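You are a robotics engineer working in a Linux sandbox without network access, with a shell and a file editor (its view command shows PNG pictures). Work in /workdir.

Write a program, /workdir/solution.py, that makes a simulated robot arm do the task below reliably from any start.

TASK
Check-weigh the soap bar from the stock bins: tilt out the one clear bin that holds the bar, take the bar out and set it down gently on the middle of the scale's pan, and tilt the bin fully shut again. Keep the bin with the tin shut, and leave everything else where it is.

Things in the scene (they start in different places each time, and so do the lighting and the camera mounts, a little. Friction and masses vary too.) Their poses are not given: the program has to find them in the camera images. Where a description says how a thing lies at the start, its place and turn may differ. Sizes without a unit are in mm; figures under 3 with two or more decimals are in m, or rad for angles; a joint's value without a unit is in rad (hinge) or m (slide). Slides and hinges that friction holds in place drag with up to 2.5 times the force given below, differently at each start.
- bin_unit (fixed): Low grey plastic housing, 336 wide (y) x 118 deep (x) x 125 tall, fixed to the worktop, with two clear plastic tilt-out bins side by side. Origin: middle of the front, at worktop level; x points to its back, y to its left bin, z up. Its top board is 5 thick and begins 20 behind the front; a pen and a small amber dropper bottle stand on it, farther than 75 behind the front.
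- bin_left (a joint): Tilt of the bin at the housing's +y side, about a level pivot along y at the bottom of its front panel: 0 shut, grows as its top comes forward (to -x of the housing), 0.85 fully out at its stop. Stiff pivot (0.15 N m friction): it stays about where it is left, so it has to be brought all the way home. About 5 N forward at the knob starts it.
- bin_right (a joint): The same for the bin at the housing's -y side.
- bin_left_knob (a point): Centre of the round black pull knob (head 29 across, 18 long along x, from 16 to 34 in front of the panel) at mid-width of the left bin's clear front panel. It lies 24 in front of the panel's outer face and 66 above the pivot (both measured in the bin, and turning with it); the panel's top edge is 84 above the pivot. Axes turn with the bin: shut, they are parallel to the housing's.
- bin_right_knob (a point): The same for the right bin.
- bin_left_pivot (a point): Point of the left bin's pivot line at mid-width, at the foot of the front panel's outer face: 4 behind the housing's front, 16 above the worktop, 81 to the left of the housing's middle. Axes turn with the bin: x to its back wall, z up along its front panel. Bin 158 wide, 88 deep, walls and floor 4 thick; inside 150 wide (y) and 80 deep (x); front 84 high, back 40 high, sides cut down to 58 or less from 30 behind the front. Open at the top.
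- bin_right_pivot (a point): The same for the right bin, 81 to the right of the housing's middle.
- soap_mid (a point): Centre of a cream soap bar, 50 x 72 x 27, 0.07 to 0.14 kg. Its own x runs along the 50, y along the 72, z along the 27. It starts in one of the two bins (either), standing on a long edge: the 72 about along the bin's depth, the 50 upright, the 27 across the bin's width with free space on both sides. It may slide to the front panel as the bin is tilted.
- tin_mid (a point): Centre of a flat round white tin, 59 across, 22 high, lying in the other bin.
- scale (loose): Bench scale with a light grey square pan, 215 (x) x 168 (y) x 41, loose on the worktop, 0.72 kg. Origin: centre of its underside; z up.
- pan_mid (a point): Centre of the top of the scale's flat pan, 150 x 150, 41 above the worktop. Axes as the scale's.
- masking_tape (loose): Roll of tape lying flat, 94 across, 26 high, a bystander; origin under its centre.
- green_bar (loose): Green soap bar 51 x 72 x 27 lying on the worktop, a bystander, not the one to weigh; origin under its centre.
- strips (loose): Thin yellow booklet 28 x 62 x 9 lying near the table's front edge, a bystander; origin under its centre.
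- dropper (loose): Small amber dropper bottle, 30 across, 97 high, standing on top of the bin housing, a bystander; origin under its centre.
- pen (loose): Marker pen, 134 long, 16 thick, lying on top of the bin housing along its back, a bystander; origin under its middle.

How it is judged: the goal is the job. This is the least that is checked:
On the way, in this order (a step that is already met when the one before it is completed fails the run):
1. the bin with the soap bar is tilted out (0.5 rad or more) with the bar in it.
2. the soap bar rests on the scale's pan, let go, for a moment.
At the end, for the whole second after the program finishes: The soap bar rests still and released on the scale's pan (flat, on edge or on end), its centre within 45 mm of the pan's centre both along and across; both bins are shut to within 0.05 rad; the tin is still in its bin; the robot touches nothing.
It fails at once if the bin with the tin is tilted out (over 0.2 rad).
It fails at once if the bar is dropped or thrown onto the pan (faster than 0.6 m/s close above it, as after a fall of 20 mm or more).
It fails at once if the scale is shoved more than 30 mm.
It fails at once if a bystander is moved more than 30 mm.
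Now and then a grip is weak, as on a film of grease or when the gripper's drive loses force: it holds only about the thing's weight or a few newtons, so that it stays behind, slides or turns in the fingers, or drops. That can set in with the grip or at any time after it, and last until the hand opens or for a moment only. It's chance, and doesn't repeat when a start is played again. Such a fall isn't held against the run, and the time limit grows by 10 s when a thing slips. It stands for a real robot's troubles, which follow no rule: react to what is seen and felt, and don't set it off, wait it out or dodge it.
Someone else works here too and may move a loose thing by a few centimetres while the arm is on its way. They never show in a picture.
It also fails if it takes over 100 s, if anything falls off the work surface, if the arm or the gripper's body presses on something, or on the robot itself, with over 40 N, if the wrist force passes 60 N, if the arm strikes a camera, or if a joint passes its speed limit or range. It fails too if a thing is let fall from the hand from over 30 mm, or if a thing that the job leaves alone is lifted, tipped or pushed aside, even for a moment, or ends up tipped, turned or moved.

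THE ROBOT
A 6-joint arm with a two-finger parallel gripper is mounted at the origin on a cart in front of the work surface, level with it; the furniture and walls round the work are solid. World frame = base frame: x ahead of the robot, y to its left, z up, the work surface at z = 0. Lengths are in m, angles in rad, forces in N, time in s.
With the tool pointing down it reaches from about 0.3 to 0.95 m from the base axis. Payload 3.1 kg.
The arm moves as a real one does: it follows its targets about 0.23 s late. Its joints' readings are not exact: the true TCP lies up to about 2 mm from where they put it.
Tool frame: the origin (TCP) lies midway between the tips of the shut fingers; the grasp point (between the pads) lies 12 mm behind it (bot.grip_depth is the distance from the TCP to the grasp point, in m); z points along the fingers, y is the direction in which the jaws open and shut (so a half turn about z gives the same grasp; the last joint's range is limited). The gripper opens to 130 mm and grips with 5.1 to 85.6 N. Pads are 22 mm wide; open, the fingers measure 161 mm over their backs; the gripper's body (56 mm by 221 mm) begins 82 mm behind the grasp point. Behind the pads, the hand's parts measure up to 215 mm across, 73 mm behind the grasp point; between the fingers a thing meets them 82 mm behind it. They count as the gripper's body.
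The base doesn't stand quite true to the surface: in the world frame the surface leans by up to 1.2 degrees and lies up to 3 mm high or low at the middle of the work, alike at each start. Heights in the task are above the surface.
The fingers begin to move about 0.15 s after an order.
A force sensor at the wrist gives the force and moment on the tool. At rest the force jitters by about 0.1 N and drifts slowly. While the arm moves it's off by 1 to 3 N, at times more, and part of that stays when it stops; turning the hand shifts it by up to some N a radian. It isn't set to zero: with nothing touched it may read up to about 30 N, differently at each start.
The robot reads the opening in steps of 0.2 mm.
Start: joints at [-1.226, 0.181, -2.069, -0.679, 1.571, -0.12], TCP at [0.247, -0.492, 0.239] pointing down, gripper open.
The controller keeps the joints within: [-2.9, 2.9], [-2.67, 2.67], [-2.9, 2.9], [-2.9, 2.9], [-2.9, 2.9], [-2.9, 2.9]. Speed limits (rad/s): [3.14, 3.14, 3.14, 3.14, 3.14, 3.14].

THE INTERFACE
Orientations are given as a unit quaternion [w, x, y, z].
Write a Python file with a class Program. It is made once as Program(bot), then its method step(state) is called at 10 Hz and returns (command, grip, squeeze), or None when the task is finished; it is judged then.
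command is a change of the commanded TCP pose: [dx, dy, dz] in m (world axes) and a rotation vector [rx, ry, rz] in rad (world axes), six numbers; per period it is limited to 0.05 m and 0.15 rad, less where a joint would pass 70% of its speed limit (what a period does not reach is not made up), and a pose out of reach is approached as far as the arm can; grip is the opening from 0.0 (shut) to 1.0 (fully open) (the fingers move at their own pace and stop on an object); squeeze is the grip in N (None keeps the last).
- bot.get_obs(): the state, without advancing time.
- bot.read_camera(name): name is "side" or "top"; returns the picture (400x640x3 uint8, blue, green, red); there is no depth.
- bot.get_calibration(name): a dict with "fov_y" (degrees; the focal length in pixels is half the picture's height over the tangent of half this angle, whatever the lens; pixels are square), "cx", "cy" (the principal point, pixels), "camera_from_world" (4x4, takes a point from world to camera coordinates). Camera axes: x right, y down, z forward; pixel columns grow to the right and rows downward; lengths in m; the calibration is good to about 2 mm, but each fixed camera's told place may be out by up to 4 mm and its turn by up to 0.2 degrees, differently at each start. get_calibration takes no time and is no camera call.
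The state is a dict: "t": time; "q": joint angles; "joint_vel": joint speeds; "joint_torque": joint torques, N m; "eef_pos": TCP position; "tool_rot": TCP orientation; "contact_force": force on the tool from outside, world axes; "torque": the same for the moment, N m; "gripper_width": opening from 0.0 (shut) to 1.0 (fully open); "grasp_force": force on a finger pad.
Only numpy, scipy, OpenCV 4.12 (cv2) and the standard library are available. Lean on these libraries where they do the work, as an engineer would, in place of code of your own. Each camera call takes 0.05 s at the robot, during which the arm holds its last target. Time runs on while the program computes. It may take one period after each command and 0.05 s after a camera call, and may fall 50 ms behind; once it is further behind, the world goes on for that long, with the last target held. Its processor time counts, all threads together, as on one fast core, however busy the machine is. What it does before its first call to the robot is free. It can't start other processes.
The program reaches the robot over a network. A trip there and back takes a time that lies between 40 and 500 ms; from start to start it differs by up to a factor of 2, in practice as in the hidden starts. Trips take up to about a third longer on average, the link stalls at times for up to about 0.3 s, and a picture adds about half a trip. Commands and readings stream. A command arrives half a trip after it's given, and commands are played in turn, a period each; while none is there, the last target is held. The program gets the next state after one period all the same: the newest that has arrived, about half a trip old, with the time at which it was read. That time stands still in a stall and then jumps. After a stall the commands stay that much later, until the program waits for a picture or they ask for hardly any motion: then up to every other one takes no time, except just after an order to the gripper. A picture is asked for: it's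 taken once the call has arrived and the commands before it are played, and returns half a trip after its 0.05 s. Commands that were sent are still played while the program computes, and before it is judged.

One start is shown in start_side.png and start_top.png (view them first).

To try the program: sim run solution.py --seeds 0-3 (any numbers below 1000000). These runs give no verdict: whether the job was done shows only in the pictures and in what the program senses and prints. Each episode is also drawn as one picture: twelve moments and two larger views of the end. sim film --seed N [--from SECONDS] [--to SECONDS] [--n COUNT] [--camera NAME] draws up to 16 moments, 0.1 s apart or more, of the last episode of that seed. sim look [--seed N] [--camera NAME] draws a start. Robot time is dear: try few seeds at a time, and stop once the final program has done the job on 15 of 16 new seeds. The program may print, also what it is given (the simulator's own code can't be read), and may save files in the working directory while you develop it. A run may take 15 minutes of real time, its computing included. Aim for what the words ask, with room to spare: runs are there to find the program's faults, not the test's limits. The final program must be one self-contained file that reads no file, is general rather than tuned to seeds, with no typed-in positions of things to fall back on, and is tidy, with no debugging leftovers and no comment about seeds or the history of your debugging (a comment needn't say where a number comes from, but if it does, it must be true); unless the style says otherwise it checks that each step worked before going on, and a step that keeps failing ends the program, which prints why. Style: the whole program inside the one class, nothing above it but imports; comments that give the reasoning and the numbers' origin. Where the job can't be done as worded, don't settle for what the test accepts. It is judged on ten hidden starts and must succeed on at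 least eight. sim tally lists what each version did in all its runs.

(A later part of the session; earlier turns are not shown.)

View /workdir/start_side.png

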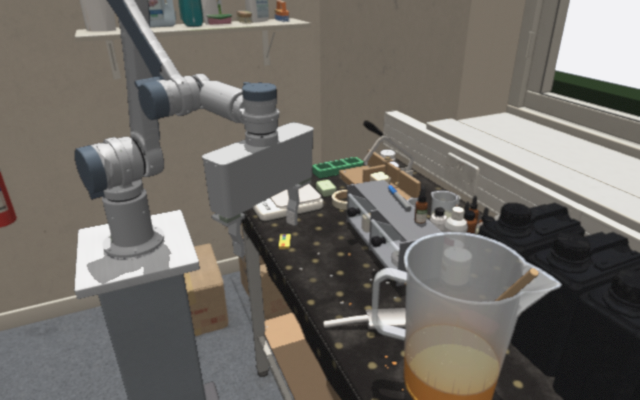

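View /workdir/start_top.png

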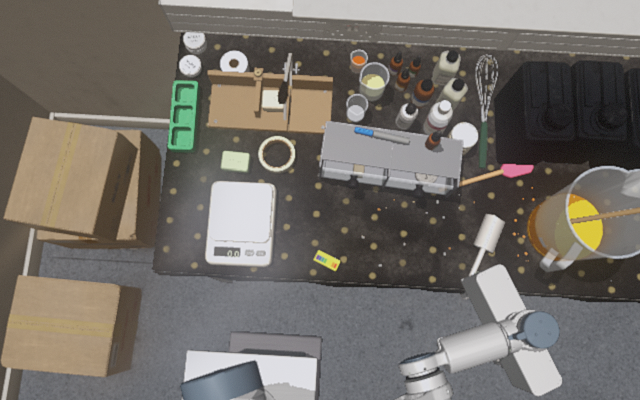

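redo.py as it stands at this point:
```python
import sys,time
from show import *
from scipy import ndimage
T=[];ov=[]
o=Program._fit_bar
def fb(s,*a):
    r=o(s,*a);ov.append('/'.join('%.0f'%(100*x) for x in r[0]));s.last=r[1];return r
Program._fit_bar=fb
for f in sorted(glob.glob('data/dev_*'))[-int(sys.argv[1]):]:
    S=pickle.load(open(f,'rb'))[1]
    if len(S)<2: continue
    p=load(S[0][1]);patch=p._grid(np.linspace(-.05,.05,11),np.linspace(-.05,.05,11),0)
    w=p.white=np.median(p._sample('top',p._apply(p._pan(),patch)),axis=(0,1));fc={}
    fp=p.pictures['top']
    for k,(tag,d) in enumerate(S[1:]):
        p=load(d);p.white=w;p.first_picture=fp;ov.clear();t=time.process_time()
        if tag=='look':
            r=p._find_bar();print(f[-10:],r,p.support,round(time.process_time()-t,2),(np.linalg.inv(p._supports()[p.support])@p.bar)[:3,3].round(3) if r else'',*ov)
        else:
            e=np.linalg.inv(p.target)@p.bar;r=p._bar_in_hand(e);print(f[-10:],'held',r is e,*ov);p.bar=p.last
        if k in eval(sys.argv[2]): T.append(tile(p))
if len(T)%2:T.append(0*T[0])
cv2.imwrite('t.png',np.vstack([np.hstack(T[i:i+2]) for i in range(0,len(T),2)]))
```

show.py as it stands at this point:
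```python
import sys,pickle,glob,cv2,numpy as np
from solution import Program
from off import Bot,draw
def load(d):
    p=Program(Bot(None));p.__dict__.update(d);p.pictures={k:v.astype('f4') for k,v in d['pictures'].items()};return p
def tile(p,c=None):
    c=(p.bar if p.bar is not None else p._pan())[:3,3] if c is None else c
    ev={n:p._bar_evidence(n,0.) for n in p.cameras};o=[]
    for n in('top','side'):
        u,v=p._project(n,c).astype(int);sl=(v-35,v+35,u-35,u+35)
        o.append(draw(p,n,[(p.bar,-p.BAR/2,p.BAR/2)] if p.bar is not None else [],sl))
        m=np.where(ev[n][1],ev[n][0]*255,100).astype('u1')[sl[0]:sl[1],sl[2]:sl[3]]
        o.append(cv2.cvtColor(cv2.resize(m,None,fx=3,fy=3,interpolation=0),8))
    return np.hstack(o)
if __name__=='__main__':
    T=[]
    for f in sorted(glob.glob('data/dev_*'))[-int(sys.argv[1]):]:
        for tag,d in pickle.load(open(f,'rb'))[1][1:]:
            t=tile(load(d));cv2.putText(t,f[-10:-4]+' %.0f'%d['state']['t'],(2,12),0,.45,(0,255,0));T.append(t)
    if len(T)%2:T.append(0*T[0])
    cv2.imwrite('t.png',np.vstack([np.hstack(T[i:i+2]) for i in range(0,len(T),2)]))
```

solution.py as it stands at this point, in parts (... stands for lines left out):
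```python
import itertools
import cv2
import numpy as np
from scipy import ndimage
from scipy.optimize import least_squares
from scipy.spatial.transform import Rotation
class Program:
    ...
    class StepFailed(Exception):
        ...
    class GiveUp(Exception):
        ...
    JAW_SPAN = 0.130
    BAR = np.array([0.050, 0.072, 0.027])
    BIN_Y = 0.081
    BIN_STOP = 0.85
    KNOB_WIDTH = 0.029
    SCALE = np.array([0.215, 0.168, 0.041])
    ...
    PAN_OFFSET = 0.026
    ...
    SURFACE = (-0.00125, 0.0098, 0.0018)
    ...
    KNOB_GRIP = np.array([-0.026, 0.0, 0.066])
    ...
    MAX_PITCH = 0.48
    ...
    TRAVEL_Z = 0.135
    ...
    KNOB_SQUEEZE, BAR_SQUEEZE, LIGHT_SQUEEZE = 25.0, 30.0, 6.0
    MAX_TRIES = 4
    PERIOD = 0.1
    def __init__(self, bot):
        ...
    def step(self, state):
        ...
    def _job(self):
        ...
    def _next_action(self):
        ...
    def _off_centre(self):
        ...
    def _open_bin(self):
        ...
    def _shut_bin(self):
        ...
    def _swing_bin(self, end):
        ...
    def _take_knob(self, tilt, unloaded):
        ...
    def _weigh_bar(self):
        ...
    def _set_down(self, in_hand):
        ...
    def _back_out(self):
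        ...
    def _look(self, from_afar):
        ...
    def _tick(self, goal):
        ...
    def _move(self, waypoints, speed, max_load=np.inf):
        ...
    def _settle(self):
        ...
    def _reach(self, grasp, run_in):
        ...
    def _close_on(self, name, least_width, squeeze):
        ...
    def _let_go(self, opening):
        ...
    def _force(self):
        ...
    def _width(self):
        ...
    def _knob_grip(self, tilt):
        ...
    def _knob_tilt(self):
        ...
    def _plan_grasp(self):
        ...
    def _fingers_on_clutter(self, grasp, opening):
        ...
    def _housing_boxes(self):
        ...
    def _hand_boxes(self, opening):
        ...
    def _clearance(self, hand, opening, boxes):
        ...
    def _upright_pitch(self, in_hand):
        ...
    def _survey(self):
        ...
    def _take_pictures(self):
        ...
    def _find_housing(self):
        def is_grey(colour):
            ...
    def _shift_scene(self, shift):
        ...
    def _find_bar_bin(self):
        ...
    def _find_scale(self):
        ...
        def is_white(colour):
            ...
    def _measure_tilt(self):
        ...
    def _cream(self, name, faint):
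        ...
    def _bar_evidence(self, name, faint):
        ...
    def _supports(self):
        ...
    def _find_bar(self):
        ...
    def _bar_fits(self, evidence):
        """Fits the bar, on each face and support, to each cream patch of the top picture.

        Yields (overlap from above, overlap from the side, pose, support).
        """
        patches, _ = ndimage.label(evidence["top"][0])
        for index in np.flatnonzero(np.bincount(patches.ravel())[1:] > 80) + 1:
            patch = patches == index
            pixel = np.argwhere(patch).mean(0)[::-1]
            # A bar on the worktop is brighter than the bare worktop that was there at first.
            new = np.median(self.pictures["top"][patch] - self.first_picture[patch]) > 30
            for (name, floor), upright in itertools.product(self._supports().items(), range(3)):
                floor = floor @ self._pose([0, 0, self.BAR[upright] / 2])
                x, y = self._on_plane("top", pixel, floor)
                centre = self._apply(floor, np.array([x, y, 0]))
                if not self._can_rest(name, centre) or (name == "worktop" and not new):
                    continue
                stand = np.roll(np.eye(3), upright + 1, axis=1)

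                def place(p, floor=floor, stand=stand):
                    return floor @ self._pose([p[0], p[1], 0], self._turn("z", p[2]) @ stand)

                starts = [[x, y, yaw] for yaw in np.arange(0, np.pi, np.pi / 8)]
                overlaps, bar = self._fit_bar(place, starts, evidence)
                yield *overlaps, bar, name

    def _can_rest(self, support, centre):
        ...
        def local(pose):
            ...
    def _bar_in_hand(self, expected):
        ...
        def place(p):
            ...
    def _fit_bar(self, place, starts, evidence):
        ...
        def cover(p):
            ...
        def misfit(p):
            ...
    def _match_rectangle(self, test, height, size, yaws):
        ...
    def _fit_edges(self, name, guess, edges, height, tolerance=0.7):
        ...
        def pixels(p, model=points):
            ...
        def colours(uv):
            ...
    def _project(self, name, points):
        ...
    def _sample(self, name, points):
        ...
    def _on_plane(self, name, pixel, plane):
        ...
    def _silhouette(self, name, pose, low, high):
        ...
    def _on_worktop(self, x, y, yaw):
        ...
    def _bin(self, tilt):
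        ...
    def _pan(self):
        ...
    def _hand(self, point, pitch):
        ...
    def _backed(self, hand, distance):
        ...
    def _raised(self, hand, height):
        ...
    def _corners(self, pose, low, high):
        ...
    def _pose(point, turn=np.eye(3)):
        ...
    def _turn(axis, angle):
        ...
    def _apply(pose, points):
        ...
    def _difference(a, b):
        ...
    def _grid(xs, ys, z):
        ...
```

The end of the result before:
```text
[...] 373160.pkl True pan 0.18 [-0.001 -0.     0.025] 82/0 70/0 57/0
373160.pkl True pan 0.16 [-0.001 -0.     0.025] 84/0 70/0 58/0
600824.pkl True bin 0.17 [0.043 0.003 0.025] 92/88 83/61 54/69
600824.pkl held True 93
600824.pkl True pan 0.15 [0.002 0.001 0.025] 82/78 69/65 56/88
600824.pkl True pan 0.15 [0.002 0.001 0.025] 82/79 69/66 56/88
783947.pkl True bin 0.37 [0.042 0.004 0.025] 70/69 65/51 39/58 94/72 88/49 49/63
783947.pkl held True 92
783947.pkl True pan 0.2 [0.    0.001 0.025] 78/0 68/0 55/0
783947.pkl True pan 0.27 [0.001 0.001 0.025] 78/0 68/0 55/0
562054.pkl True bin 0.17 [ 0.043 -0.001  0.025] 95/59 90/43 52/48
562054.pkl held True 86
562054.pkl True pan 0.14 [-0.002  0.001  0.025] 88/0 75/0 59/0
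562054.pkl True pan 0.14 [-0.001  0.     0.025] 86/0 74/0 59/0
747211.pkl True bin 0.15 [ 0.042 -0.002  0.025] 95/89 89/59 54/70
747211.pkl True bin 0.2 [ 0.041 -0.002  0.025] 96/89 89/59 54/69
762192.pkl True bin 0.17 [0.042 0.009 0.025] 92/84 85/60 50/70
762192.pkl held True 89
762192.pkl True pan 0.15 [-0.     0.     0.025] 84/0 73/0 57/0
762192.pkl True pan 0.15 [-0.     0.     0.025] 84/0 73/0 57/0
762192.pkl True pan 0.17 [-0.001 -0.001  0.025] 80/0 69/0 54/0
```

```bash
cd /workdir; python3 - <<'E'
s=open('solution.py').read()
def rep(a,b):
    global s
    assert s.count(a)==1,a
    s=s.replace(a,b)
rep('''            # A bar on the worktop is brighter than the bare worktop that was there at first.
            new = np.median(self.pictures["top"][patch] - self.first_picture[patch]) > 30
''','''            # A patch that was there at the start is something else, and a bar on the
            # worktop is brighter than the bare worktop was.
            change = self.pictures["top"][patch] - self.first_picture[patch]
            if np.percentile(np.abs(change).max(1), 90) < 15:
                continue
            brighter = np.median(change) > 30
''')
rep('(name == "worktop" and not new)','(name == "worktop" and not brighter)')
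open('solution.py','w').write(s)
E
python3 redo.py 40 "(2,)" | grep -E "False|941839"
mk(){ cat dev.py > inj_$1.py; cat >> inj_$1.py <<E
Dev=Program
class Program(Dev):
    fired=(); n=0
    def step(s,st):
        c=Dev.step(s,st)
        if c is None: return c
        if s.housing is not None and s.held:
            L=s._apply(np.linalg.inv(s.housing),s.target[:3,3]); S=np.linalg.norm((s.target-s._pan())[:2,3]); bar=s.held[0]=='bar'; knob=not bar
            for i,cond in enumerate([$2]):
                if cond and i not in s.fired: s.fired+=(i,); s.n=3; s.w=(s._width()+.012)/.13; print('INJECT',i,round(st['t'],1))
        if s.n>0: s.n-=1; return c[0],s.w,c[2]
        return c
E
}
mk a "bar and L[0]<-0.02, knob and s.support=='pan' and s._knob_tilt()<0.6"
mk b "bar and L[0]<-0.06"
mk c "bar and L[0]<-0.13, knob and s._knob_tilt()>0.25"
mk d "bar and S<0.14"
(sim run inj_a.py --seeds 8 >a.txt; sim run inj_b.py --seeds 10 >b.txt;  sim run inj_c.py --seeds 11 >c.txt;  sim run inj_d.py --seeds 12 >d.txt ); cat a.txt b.txt c.txt d.txt; python3 show.py 4
```

View /workdir/t.png

```text
941839.pkl True bin 0.13 [ 0.041 -0.011  0.025] 94/90 82/59 62/70
941839.pkl held True 98
941839.pkl True pan 0.12 [-0.002 -0.001  0.025] 89/0 69/0 61/0
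941839.pkl True pan 0.14 [-0.002 -0.001  0.025] 89/0 69/0 61/0
seed 8: ran (65.0 s, 0.42 s of it while the program computed)
  peaks (forces smoothed over 0.04 s; joint_speed as a share of its limit): {'wrist_N': 23.84, 'joint_speed': 0.58}
  printed:
    side 1 pan [0.472 0.103]
       shift 1.3
       10.2 knob at 0.842
    13.6 look tilt 0.860 True bin [ 0.041 -0.002  0.025] 96/89 90/59 53/69 pan [0.472 0.104]
    INJECT 0 18.1
    18.9 s, weigh bar: the bar slipped out of the fingers.
       18.9 let go z 0.0789
    23.1 look tilt 0.855 True bin [ 0.042 -0.005  0.025] 96/89 87/58 53/71 pan [0.472 0.104]
    31.9 held True 0 [-0.004 -0.004  0.071] pan [0.472 0.104]
       37.7 let go z 0.0238
    41.7 look tilt 0.855 True pan [-0.001 -0.     0.025] 91/0 77/0 66/0 pan [0.472 0.104]
       shift 0.1
    INJECT 1 47.5
       51.0 knob at -0.029
    54.3 look tilt 0.045 True pan [-0.001 -0.001  0.025] 91/0 78/0 66/0 pan [0.472 0.104]
       shift 0.0
       60.2 knob at -0.004
    63.5 look tilt 0.000 True pan [-0.001 -0.     0.025] 91/0 77/0 66/0 pan [0.472 0.104]
    Done: the bar is 1 mm from the pan's centre and its bin is shut (tilt 0.000 rad).
    /workdir/data/dev_1799215816174317525.pkl
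seed 8 drawn, picture: /workdir/pics/film_37_8.png
1 run
seed 10: ran (56.1 s, 0.42 s of it while the program computed)
  peaks (forces smoothed over 0.04 s; joint_speed as a share of its limit): {'wrist_N': 29.81, 'joint_speed': 0.33}
  printed:
    side -1 pan [0.464 0.02 ]
       shift -2.3
       10.4 knob at 0.860
    14.2 look tilt 0.845 True bin [0.04  0.01  0.025] 90/94 81/60 58/78 pan [0.464 0.018]
    INJECT 0 20.0
    20.8 s, weigh bar: the bar slipped out of the fingers.
       20.8 let go z 0.0919
    24.8 look tilt 0.845 True worktop [-0.124 -0.039  0.014] 60/78 53/47 94/89 pan [0.463 0.018]
    32.2 held True 78 [-0.001 -0.002 -0.015] pan [0.463 0.018]
       38.2 let go z 0.0147
    42.4 look tilt 0.845 True pan [0.    0.001 0.014] 68/47 58/43 86/42 pan [0.463 0.016]
       shift -0.3
       51.1 knob at -0.018
    54.6 look tilt 0.000 True pan [0.    0.    0.014] 68/47 58/44 85/43 pan [0.463 0.015]
    Done: the bar is 1 mm from the pan's centre and its bin is shut (tilt 0.000 rad).
    /workdir/data/dev_1799215948412105874.pkl
seed 10 drawn, picture: /workdir/pics/film_38_10.png
1 run
seed 11: ran (66.28 s, 0.31 s of it while the program computed)
  peaks (forces smoothed over 0.04 s; joint_speed as a share of its limit): {'wrist_N': 24.04, 'joint_speed': 0.57}
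  printed:
    side 1 pan [0.451 0.043]
       shift 2.1
    INJECT 1 7.4
       10.9 knob at 0.932
    14.6 look tilt 0.785 True bin [0.043 0.012 0.025] 92/84 85/56 49/61 pan [0.452 0.045]
       shift 0.3
       20.3 knob at 0.831
    23.9 look tilt 0.830 True bin [0.042 0.012 0.025] 91/83 86/58 49/59 pan [0.452 0.045]
    INJECT 0 30.7
    32.0 s, weigh bar: the bar slipped out of the fingers.
    35.2 look tilt 0.830 True worktop [-0.124  0.022  0.025] 90/92 74/59 59/69 pan [0.452 0.045]
    42.2 held True 92 [-0.     0.    -0.044] pan [0.452 0.045]
       47.9 let go z 0.0245
    52.0 look tilt 0.830 True pan [0.    0.001 0.025] 83/0 72/0 55/0 pan [0.452 0.045]
       shift -0.0
       61.2 knob at -0.038
    64.8 look tilt 0.000 True pan [0.    0.001 0.025] 84/0 72/0 56/0 pan [0.452 0.045]
    Done: the bar is 1 mm from the pan's centre and its bin is shut (tilt 0.000 rad).
    /workdir/data/dev_1799216106678057772.pkl
seed 11 drawn, picture: /workdir/pics/film_39_11.png
1 run
seed 12: ran (62.5 s, 0.33 s of it while the program computed)
  peaks (forces smoothed over 0.04 s; joint_speed as a share of its limit): {'wrist_N': 20.45, 'joint_speed': 0.52}
  printed:
    side 1 pan [0.462 0.158]
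       shift -2.7
       10.3 knob at 0.862
    14.0 look tilt 0.850 True bin [0.044 0.009 0.025] 94/67 87/47 50/52 pan [0.461 0.155]
    22.0 held True 74 [-0.005 -0.002  0.141] pan [0.461 0.155]
    INJECT 0 22.9
    23.7 s, weigh bar: the bar slipped out of the fingers.
       23.7 let go z 0.0695
    28.7 look tilt 0.850 True worktop [-0.176  0.245  0.025] 96/80 73/69 60/49 pan [0.461 0.156]
    35.3 s, weigh bar: the hand did not arrive.
    39.5 look tilt 0.850 True worktop [-0.176  0.245  0.025] 96/79 73/68 60/49 pan [0.461 0.156]
    46.0 s, weigh bar: the hand did not arrive.
    50.3 look tilt 0.850 True worktop [-0.176  0.245  0.025] 95/79 73/69 60/48 pan [0.461 0.157]
    56.8 s, weigh bar: the hand did not arrive.
    61.0 look tilt 0.850 True worktop [-0.177  0.245  0.025] 95/79 73/69 60/49 pan [0.462 0.157]
    Giving up: 'weigh bar' did not work in 4 tries.
    /workdir/data/dev_1799216230799139824.pkl
seed 12 drawn, picture: /workdir/pics/film_40_12.png
1 run
```

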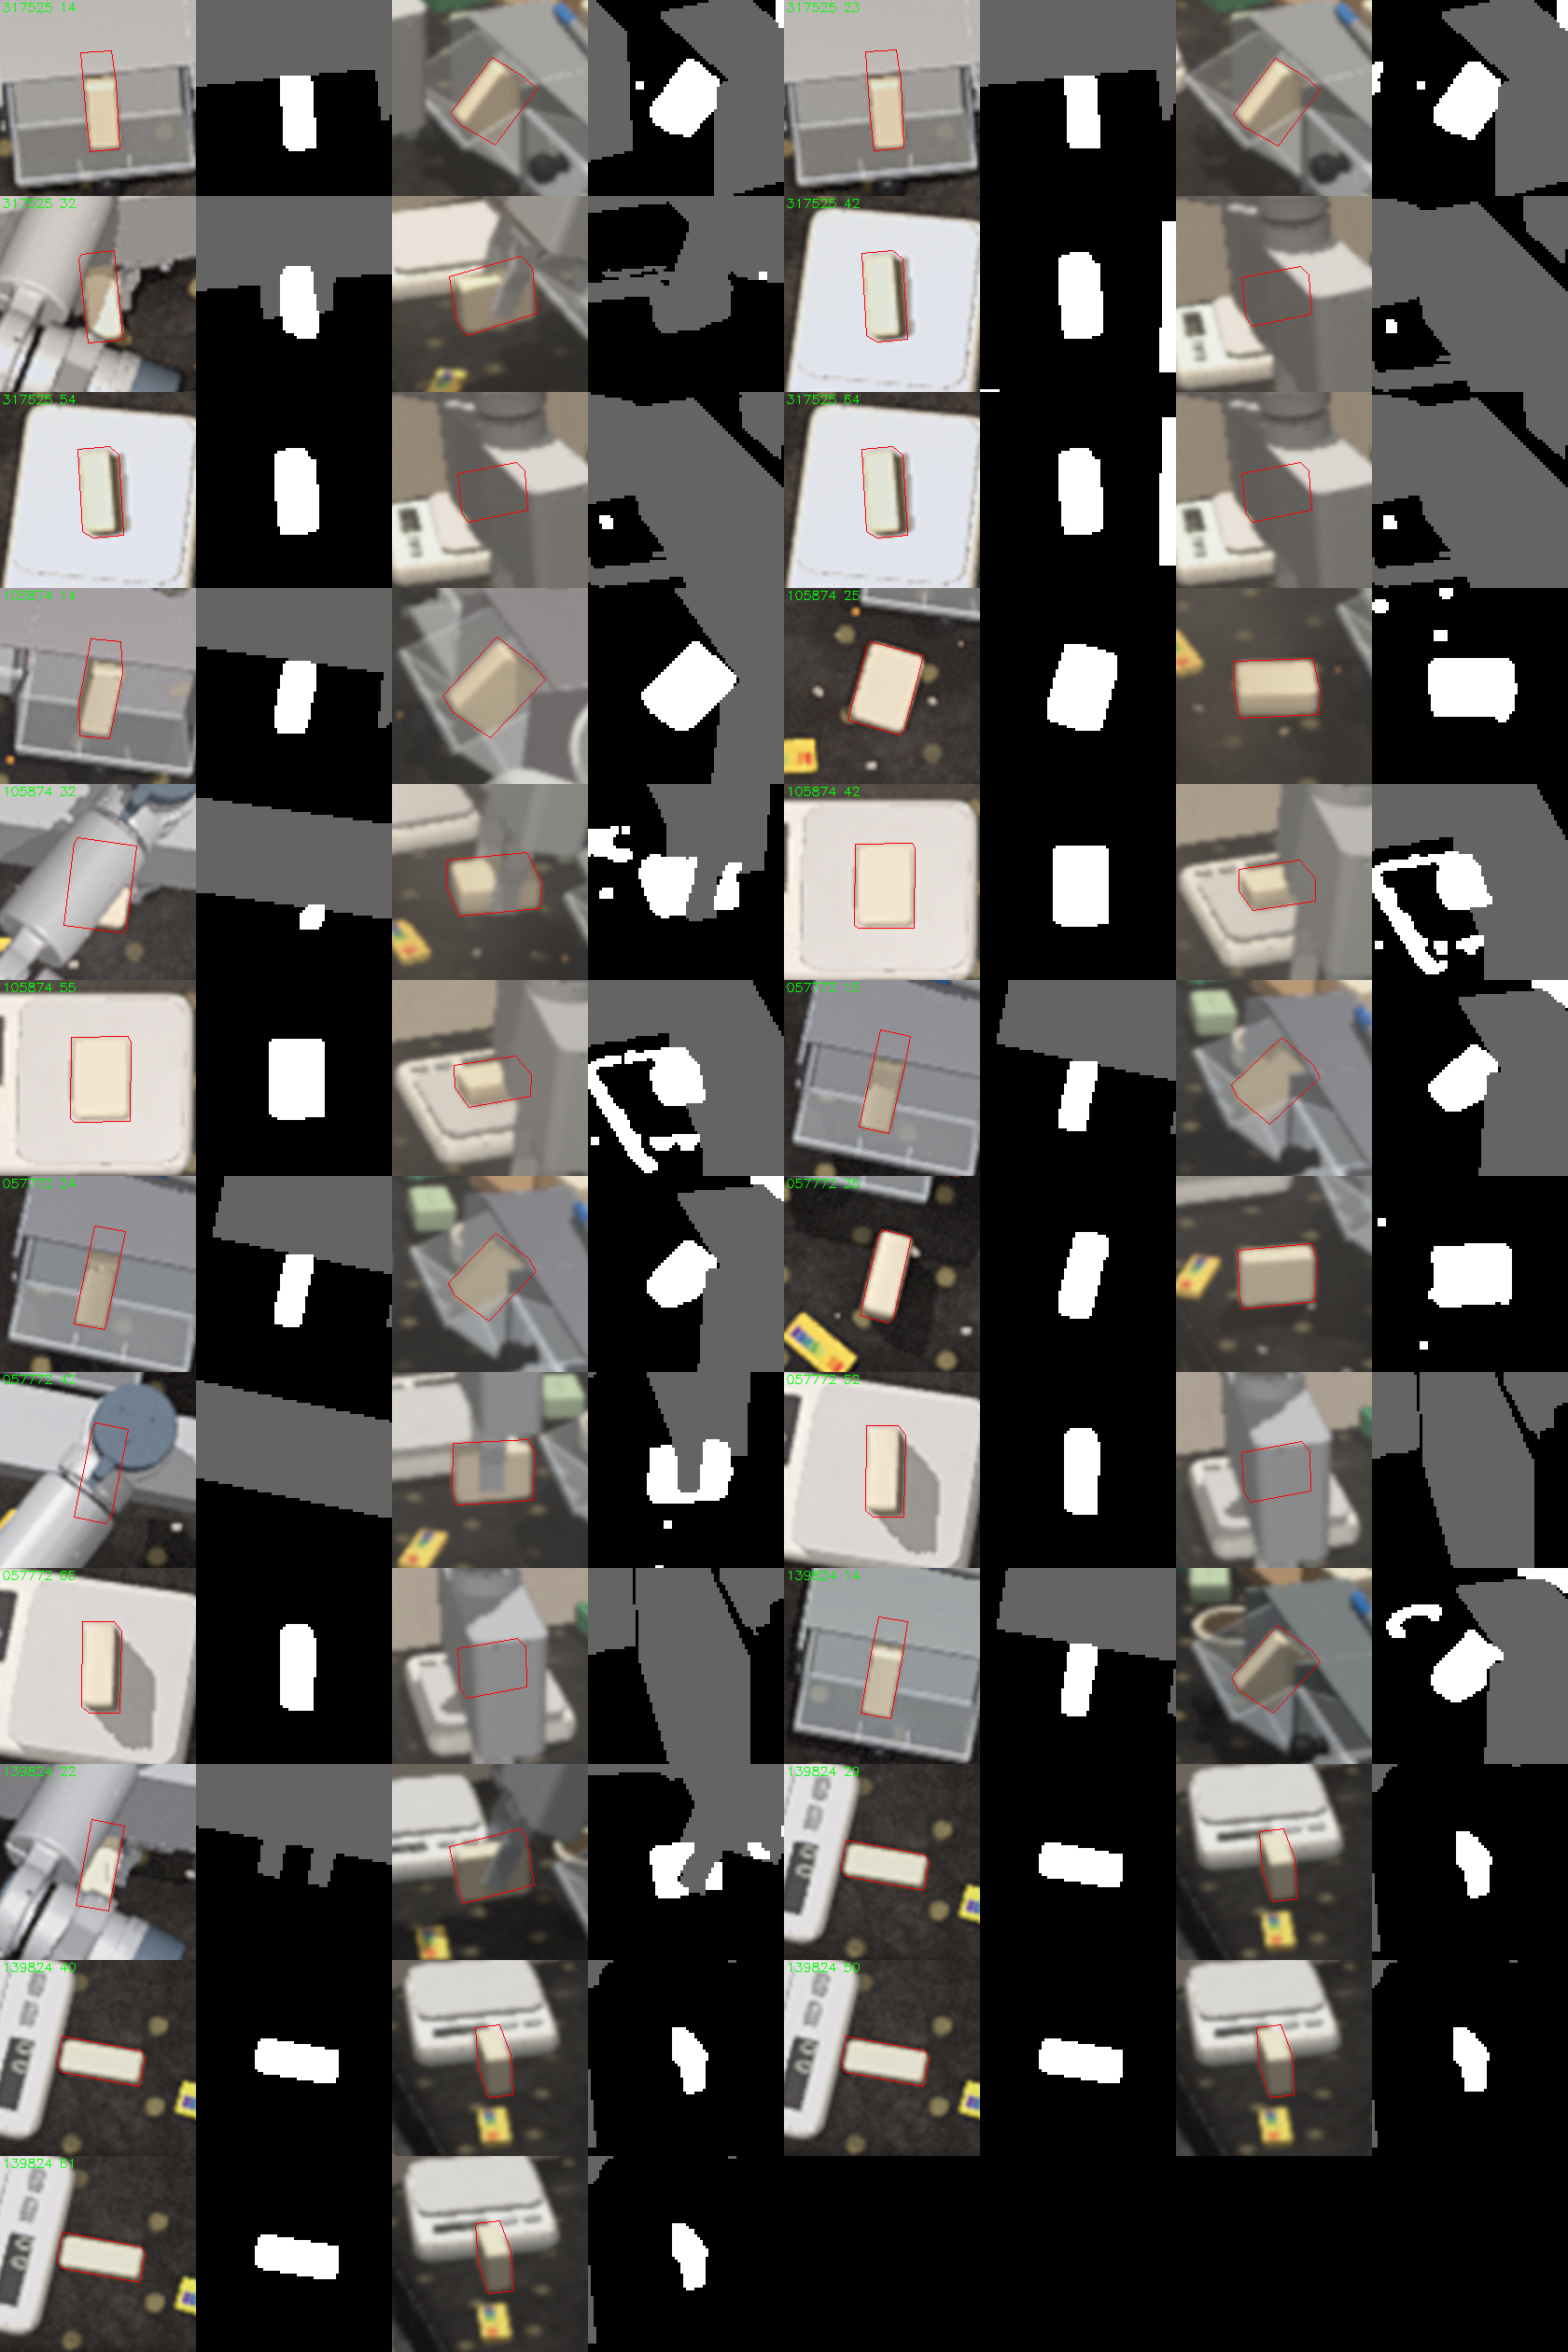

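```bash
cd /workdir; python3 - <<'E'
import pickle,glob,numpy as np
from solution import Program as P
np.set_printoptions(precision=3,suppress=True,linewidth=200)
L,S=pickle.load(open(sorted(glob.glob('data/dev_*'))[-1],'rb'))
for st,t,a,h,o in L[::2]:
    if 22.5<st['t']<37: print('%.1f'%st['t'],st['q'].round(2),t[:3,3],P._difference(a,t),(st['contact_force']-L[0][0]['contact_force']).round(0),st['joint_torque'].round(0),round(st['gripper_width']*130))
E
```

```bash
cd /workdir; sim film --seed 12 --from 28 --to 36 --n 8 --camera side
```

```text
22.5 [-0.44  0.36 -2.12 -0.54  1.46 -0.26] [ 0.45  -0.062  0.116] [ 0.005  0.102 -0.002  0.002  0.001  0.05 ] [-0. -1. -2.] [  3. -32.   8.  -4.   0.   0.] 27
22.7 [-0.39  0.35 -2.14 -0.54  1.48 -0.23] [ 0.452 -0.019  0.115] [ 0.006  0.115 -0.002  0.002  0.     0.056] [-0. -1. -2.] [  2. -30.   8.  -5.   0.   0.] 27
22.9 [-0.31  0.34 -2.16 -0.55  1.5  -0.17] [0.454 0.025 0.114] [ 0.005  0.116 -0.002  0.002  0.     0.055] [ 0.  0. -0.] [  2. -29.   8.  -5.   0.   0.] 27
23.1 [-0.24  0.34 -2.17 -0.55  1.52 -0.13] [0.456 0.069 0.113] [ 0.006  0.124 -0.003  0.002  0.     0.059] [-0.  0. -1.] [  2. -29.   8.  -5.   0.   0.] 27
23.3 [-0.14  0.34 -2.17 -0.55  1.55 -0.06] [0.459 0.113 0.112] [ 0.005  0.116 -0.003  0.002  0.002  0.055] [ 0. -1.  1.] [  2. -22.  11.  -4.   0.   0.] 32
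23.5 [-0.06  0.34 -2.17 -0.55  1.57 -0.  ] [0.46  0.149 0.106] [ 0.006  0.11  -0.009  0.002  0.003  0.052] [ 0.  0. -0.] [  2. -18.  15.  -3.   0.   0.] 39
23.7 [ 0.02  0.35 -2.15 -0.55  1.59  0.05] [0.457 0.08  0.114] [0. 0. 0. 0. 0. 0.] [ 0. -1.  0.] [  2. -18.  15.  -2.   0.   0.] 13
23.9 [ 0.11  0.37 -2.13 -0.54  1.61  0.11] [0.457 0.08  0.114] [-0.001 -0.044  0.003 -0.    -0.001 -0.024] [0. 2. 1.] [ -1. -18.  14.  -4.   0.   0.] 0
24.1 [ 0.13  0.39 -2.12 -0.55  1.62  0.12] [0.457 0.08  0.114] [-0.003 -0.056  0.007 -0.003 -0.001 -0.025] [0. 3. 0.] [ -5. -32.   7.  -4.  -0.  -0.] 0
24.3 [ 0.08  0.37 -2.14 -0.56  1.6   0.1 ] [0.457 0.08  0.114] [-0.002 -0.032  0.005  0.004  0.001 -0.005] [-1. -1.  1.] [ -2. -29.   8.  -5.  -0.  -0.] 2
24.5 [ 0.07  0.37 -2.14 -0.56  1.6   0.1 ] [0.459 0.082 0.118] [ 0.    -0.023  0.008  0.003  0.002 -0.001] [-0.  0.  0.] [ -2. -30.   8.  -5.  -0.  -0.] 42
24.7 [ 0.07  0.37 -2.14 -0.56  1.6   0.1 ] [0.468 0.094 0.138] [ 0.01  -0.011  0.028  0.001  0.001 -0.001] [0. 0. 0.] [ -2. -30.   8.  -5.  -0.  -0.] 44
24.9 [ 0.07  0.37 -2.14 -0.56  1.6   0.1 ] [0.476 0.104 0.154] [ 0.018 -0.001  0.043 -0.     0.001 -0.   ] [ 0. -0.  0.] [  2. -30.  15.  -2.   0.   0.] 44
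25.1 [ 0.08  0.35 -2.11 -0.51  1.61  0.11] [0.472 0.097 0.158] [ 0.009 -0.015  0.036  0.001 -0.006  0.001] [-0. -0. -0.] [  2. -30.  16.  -2.   0.   0.] 44
25.3 [ 0.1   0.34 -2.06 -0.45  1.61  0.12] [0.449 0.053 0.164] [-0.023 -0.069  0.026  0.002 -0.031  0.002] [ 0. -0.  1.] [  2. -29.  15.  -2.   0.   0.] 44
25.5 [ 0.11  0.33 -2.04 -0.42  1.61  0.13] [0.421 0.001 0.173] [-0.054 -0.127  0.023  0.002 -0.063  0.003] [-1.  1. -0.] [ -4. -31.  12.  -3.  -0.  -0.] 44
25.7 [ 0.07  0.28 -2.08 -0.43  1.6   0.09] [ 0.393 -0.052  0.181] [-0.072 -0.158  0.024 -0.001 -0.083  0.004] [ 0.  1. -1.] [ -3. -30.   9.  -5.  -0.  -0.] 44
25.9 [-0.01  0.21 -2.17 -0.47  1.57  0.02] [ 0.364 -0.104  0.189] [-0.078 -0.166  0.025 -0.002 -0.088  0.005] [-0.  1.  0.] [ -2. -26.   9.  -5.  -0.  -0.] 44
26.1 [-0.12  0.13 -2.26 -0.52  1.54 -0.09] [ 0.336 -0.157  0.197] [-0.078 -0.165  0.025 -0.002 -0.087  0.004] [ 1. -0.  0.] [ -2. -23.   9.  -5.  -0.  -0.] 44
26.3 [-0.25  0.05 -2.34 -0.56  1.51 -0.22] [ 0.308 -0.209  0.205] [-0.078 -0.165  0.025 -0.003 -0.086  0.002] [-1.  1.  1.] [ -2. -20.   9.  -5.  -0.  -0.] 44
26.5 [-0.39 -0.01 -2.4  -0.6   1.49 -0.36] [ 0.28  -0.261  0.214] [-0.079 -0.165  0.025 -0.003 -0.085  0.001] [ 0. -0.  1.] [ -2. -17.  10.  -5.  -0.  -0.] 44
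26.7 [-0.55 -0.06 -2.44 -0.63  1.47 -0.53] [ 0.252 -0.314  0.222] [-0.078 -0.163  0.025 -0.003 -0.083  0.001] [ 0.  1. -0.] [ -2. -15.  10.  -5.  -0.  -0.] 44
26.9 [-0.7  -0.09 -2.46 -0.67  1.47 -0.69] [ 0.224 -0.366  0.23 ] [-0.079 -0.165  0.025 -0.002 -0.084  0.001] [ 0. -1.  1.] [ -2. -14.  10.  -5.  -0.  -0.] 44
27.1 [-0.86 -0.1  -2.46 -0.7   1.47 -0.86] [ 0.196 -0.418  0.238] [-0.077 -0.165  0.026 -0.003 -0.086  0.001] [-0.  0.  1.] [-2. -5. 18. -6.  0. -0.] 44
27.3 [-1.   -0.08 -2.43 -0.73  1.49 -1.  ] [ 0.169 -0.469  0.246] [-0.078 -0.168  0.026 -0.002 -0.087  0.001] [ 0. -0.  0.] [-2. -6. 18. -5.  0. -0.] 44
27.5 [-1.14 -0.04 -2.39 -0.74  1.51 -1.14] [ 0.157 -0.491  0.249] [-0.063 -0.138  0.021 -0.002 -0.067 -0.001] [-1.  0. -0.] [-2. -7. 18. -6.  0. -0.] 44
27.7 [-1.26  0.   -2.32 -0.74  1.54 -1.26] [ 0.157 -0.491  0.249] [-0.036 -0.087  0.013  0.001 -0.035 -0.003] [-1. -0. -1.] [ -2. -10.  18.  -4.   0.  -0.] 44
27.9 [-1.35  0.05 -2.25 -0.73  1.56 -1.35] [ 0.157 -0.491  0.249] [-0.01  -0.043  0.006  0.005 -0.012 -0.001] [-2. -1.  1.] [ -1. -13.  17.  -3.   0.  -0.] 44
28.9 [-1.38  0.07 -2.22 -0.73  1.58 -1.38] [ 0.17  -0.467  0.244] [ 0.011 -0.002 -0.002  0.001  0.006  0.069] [-0.  0.  0.] [ -2. -12.  18.  -3.  -0.  -0.] 44
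29.1 [-1.38  0.07 -2.22 -0.73  1.57 -1.38] [ 0.197 -0.42   0.232] [ 0.039  0.046 -0.013  0.001  0.003  0.209] [-0.  0.  0.] [  2. -19.  13.  -4.  -0.  -0.] 44
29.3 [-1.37  0.07 -2.24 -0.73  1.57 -1.39] [ 0.224 -0.373  0.221] [ 0.063  0.084 -0.022  0.    -0.003  0.324] [ 0. -1.  0.] [  3. -23.  10.  -5.   0.  -0.] 73
29.5 [-1.3   0.02 -2.32 -0.78  1.57 -1.44] [ 0.251 -0.325  0.21 ] [ 0.065  0.092 -0.024  0.    -0.002  0.347] [-1. -1.  1.] [  2. -20.  10.  -6.   0.  -0.] 82
29.7 [-1.21 -0.01 -2.4  -0.82  1.57 -1.48] [ 0.277 -0.278  0.199] [ 0.067  0.096 -0.025  0.    -0.002  0.359] [-0. -0. -1.] [  2. -18.  10.  -6.   0.  -0.] 82
29.9 [-1.11 -0.04 -2.47 -0.86  1.58 -1.52] [ 0.304 -0.231  0.187] [ 0.066  0.098 -0.025 -0.003  0.002  0.364] [-1.  0.  0.] [  2. -15.  11.  -6.   0.  -0.] 82
30.1 [-1.01 -0.05 -2.53 -0.91  1.57 -1.54] [ 0.331 -0.184  0.176] [ 0.071  0.105 -0.027  0.    -0.001  0.382] [-0. -0. -0.] [  2. -15.   9.  -6.   0.  -0.] 82
30.3 [-0.87 -0.05 -2.58 -0.97  1.58 -1.55] [ 0.358 -0.136  0.165] [ 0.068  0.102 -0.027 -0.001  0.003  0.374] [-0. -0. -1.] [ 1. -5.  9. -6.  0. -0.] 82
30.5 [-0.75 -0.03 -2.61 -1.02  1.57 -1.55] [ 0.385 -0.089  0.153] [ 0.073  0.11  -0.029  0.001  0.002  0.394] [-1. -0.  0.] [ 2. -5.  8. -6.  0.  0.] 82
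30.7 [-0.61  0.01 -2.63 -1.09  1.57 -1.54] [ 0.411 -0.042  0.142] [ 0.075  0.113 -0.03   0.     0.002  0.403] [ 0. -0. -0.] [ 2. -6.  8. -6.  0.  0.] 82
30.9 [-0.47  0.08 -2.64 -1.15  1.57 -1.53] [ 0.427 -0.015  0.122] [ 0.064  0.093 -0.038 -0.     0.002  0.344] [ 1.  0. -1.] [ 2. -8. 11. -5.  0.  0.] 82
31.1 [-0.33  0.15 -2.62 -1.21  1.57 -1.53] [ 0.428 -0.013  0.111] [ 0.04   0.047 -0.037 -0.001 -0.001  0.21 ] [-1. -1.  2.] [  2. -10.  12.  -6.   0.   0.] 82
31.3 [-0.21  0.22 -2.6  -1.26  1.58 -1.54] [ 0.428 -0.013  0.091] [ 0.017  0.006 -0.045 -0.006  0.002  0.091] [1. 1. 1.] [  1. -11.  11.  -6.  -0.  -0.] 82
31.4 [-0.16  0.29 -2.59 -1.32  1.58 -1.54] [ 0.428 -0.013  0.07 ] [ 0.006 -0.015 -0.052 -0.006  0.001  0.031] [1. 1. 1.] [  1. -14.  10.  -6.  -0.  -0.] 82
31.7 [-0.13  0.37 -2.6  -1.41  1.58 -1.54] [ 0.428 -0.013  0.065] [-0.001 -0.025 -0.04  -0.005  0.006  0.001] [-0.  0.  1.] [  2. -13.   3.  -5.  -0.  -0.] 82
31.9 [-0.13  0.45 -2.61 -1.51  1.58 -1.55] [ 0.428 -0.013  0.06 ] [-0.002 -0.026 -0.025 -0.005  0.006 -0.002] [0. 0. 1.] [  2. -16.   3.  -6.  -0.  -0.] 82
32.1 [-0.13  0.52 -2.63 -1.59  1.58 -1.55] [ 0.428 -0.013  0.05 ] [-0.002 -0.025 -0.019 -0.001  0.004 -0.002] [0. 0. 0.] [  2. -19.   2.  -6.  -0.  -0.] 82
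32.3 [-0.13  0.55 -2.63 -1.62  1.57 -1.55] [ 0.428 -0.013  0.04 ] [-0.001 -0.025 -0.022 -0.     0.004 -0.   ] [-0. -0.  1.] [  2. -17.   1.  -6.   0.  -0.] 82
32.5 [-0.13  0.58 -2.64 -1.66  1.58 -1.55] [ 0.428 -0.013  0.032] [-0.001 -0.025 -0.022 -0.001  0.004 -0.001] [ 0. -0. -0.] [  2. -17.   1.  -6.   0.   0.] 82
32.6 [-0.13  0.6  -2.64 -1.68  1.58 -1.55] [ 0.429 -0.013  0.03 ] [-0.001 -0.025 -0.02  -0.001  0.003 -0.001] [0. 0. 0.] [  2. -18.   0.  -6.   0.   0.] 82
32.9 [-0.13  0.66 -2.64 -1.75  1.58 -1.54] [ 0.429 -0.013  0.03 ] [-0.001 -0.025 -0.006 -0.002  0.003 -0.   ] [0. 0. 0.] [  2. -19.  -0.  -6.   0.   0.] 82
33.1 [-0.13  0.7  -2.65 -1.78  1.58 -1.54] [ 0.429 -0.013  0.03 ] [-0.001 -0.025  0.002 -0.002  0.003 -0.   ] [ 0. -0. -0.] [  2. -20.  -1.  -6.   0.   0.] 82
33.3 [-0.13  0.7  -2.65 -1.79  1.58 -1.54] [ 0.429 -0.013  0.03 ] [-0.001 -0.025  0.004 -0.002  0.003 -0.   ] [-0.  0. -0.] [  2. -19.  -1.  -6.   0.   0.] 82
33.5 [-0.13  0.7  -2.65 -1.79  1.58 -1.54] [ 0.429 -0.013  0.03 ] [-0.001 -0.025  0.004 -0.002  0.003 -0.   ] [0. 0. 0.] [  2. -19.  -1.  -6.   0.   0.] 82
33.7 [-0.13  0.71 -2.65 -1.79  1.58 -1.54] [ 0.429 -0.013  0.03 ] [-0.001 -0.025  0.004 -0.002  0.003 -0.   ] [-0.  0.  0.] [  2. -19.  -1.  -6.   0.   0.] 82
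33.9 [-0.13  0.71 -2.65 -1.79  1.58 -1.54] [ 0.429 -0.013  0.03 ] [-0.001 -0.025  0.004 -0.002  0.003 -0.   ] [ 0. -0.  0.] [  2. -19.  -1.  -6.   0.   0.] 82
34.1 [-0.13  0.71 -2.65 -1.79  1.58 -1.54] [ 0.429 -0.013  0.03 ] [-0.001 -0.025  0.004 -0.002  0.003 -0.   ] [0. 0. 0.] [  2. -19.  -1.  -6.   0.   0.] 82
34.3 [-0.13  0.71 -2.65 -1.79  1.58 -1.54] [ 0.429 -0.013  0.03 ] [-0.001 -0.025  0.004 -0.002  0.003 -0.   ] [0. 0. 0.] [  2. -19.  -1.  -6.   0.   0.] 82
34.5 [-0.13  0.71 -2.65 -1.79  1.58 -1.54] [ 0.429 -0.013  0.03 ] [-0.001 -0.025  0.004 -0.002  0.003 -0.   ] [ 0. -0.  0.] [  2. -19.  -1.  -6.   0.   0.] 82
34.7 [-0.13  0.71 -2.65 -1.79  1.58 -1.54] [ 0.429 -0.013  0.03 ] [-0.001 -0.025  0.004 -0.002  0.003 -0.   ] [0. 0. 0.] [  2. -19.  -1.  -6.   0.   0.] 82
34.9 [-0.13  0.71 -2.65 -1.79  1.58 -1.54] [ 0.429 -0.013  0.03 ] [-0.001 -0.025  0.004 -0.002  0.003 -0.   ] [ 0. -0.  0.] [  2. -19.  -1.  -6.   0.   0.] 82
35.1 [-0.13  0.71 -2.65 -1.79  1.58 -1.54] [ 0.429 -0.013  0.03 ] [-0.001 -0.025  0.004 -0.002  0.003 -0.   ] [0. 0. 0.] [  2. -19.  -1.  -6.   0.   0.] 82
35.3 [-0.13  0.71 -2.65 -1.79  1.58 -1.54] [ 0.429 -0.011  0.034] [-0.001 -0.023  0.008 -0.002  0.003 -0.   ] [ 0. -0.  0.] [  2. -19.  -1.  -6.   0.   0.] 82
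35.5 [-0.13  0.71 -2.65 -1.79  1.58 -1.54] [0.429 0.001 0.056] [-0.001 -0.011  0.03  -0.001  0.001 -0.   ] [0. 0. 0.] [  2. -19.  -1.  -6.   0.   0.] 82
35.7 [-0.13  0.7  -2.65 -1.79  1.58 -1.54] [0.429 0.011 0.074] [-0.001 -0.001  0.048 -0.     0.     0.001] [ 0.  0. -0.] [  2. -33.  -0.  -3.   0.   0.] 82
35.9 [-0.12  0.67 -2.65 -1.75  1.58 -1.53] [0.429 0.012 0.086] [ 0.001 -0.005  0.052 -0.001 -0.003  0.002] [ 0.  0. -1.] [  2. -32.   5.  -3.   0.   0.] 82
36.1 [-0.09  0.59 -2.64 -1.66  1.58 -1.5 ] [0.424 0.003 0.127] [-0.005 -0.024  0.074 -0.001 -0.    -0.02 ] [-0. -0.  1.] [  2. -27.   6.  -3.   0.   0.] 82
36.3 [-0.07  0.52 -2.63 -1.59  1.58 -1.49] [ 0.402 -0.039  0.146] [-0.027 -0.075  0.079 -0.006  0.003 -0.14 ] [ 0.  1. -1.] [  2. -29.   7.  -3.   0.   0.] 82
36.3 [-0.07  0.51 -2.62 -1.57  1.58 -1.49] [ 0.375 -0.088  0.158] [-0.054 -0.126  0.086 -0.005  0.003 -0.28 ] [ 0.  1. -1.] [  2. -31.   7.  -3.   0.   0.] 82
36.7 [-0.1   0.3  -2.6  -1.34  1.58 -1.48] [ 0.348 -0.138  0.169] [-0.074 -0.164  0.049 -0.002  0.007 -0.383] [0. 0. 1.] [ -2. -18.  10.  -3.   0.   0.] 82
36.9 [-0.16  0.22 -2.6  -1.27  1.58 -1.47] [ 0.321 -0.188  0.18 ] [-0.09  -0.19   0.042 -0.003  0.012 -0.457] [ 1.  1. -0.] [ -3. -22.   5.  -3.   0.   0.] 82
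```

```text
picture: /workdir/pics/part_0_12.png
```

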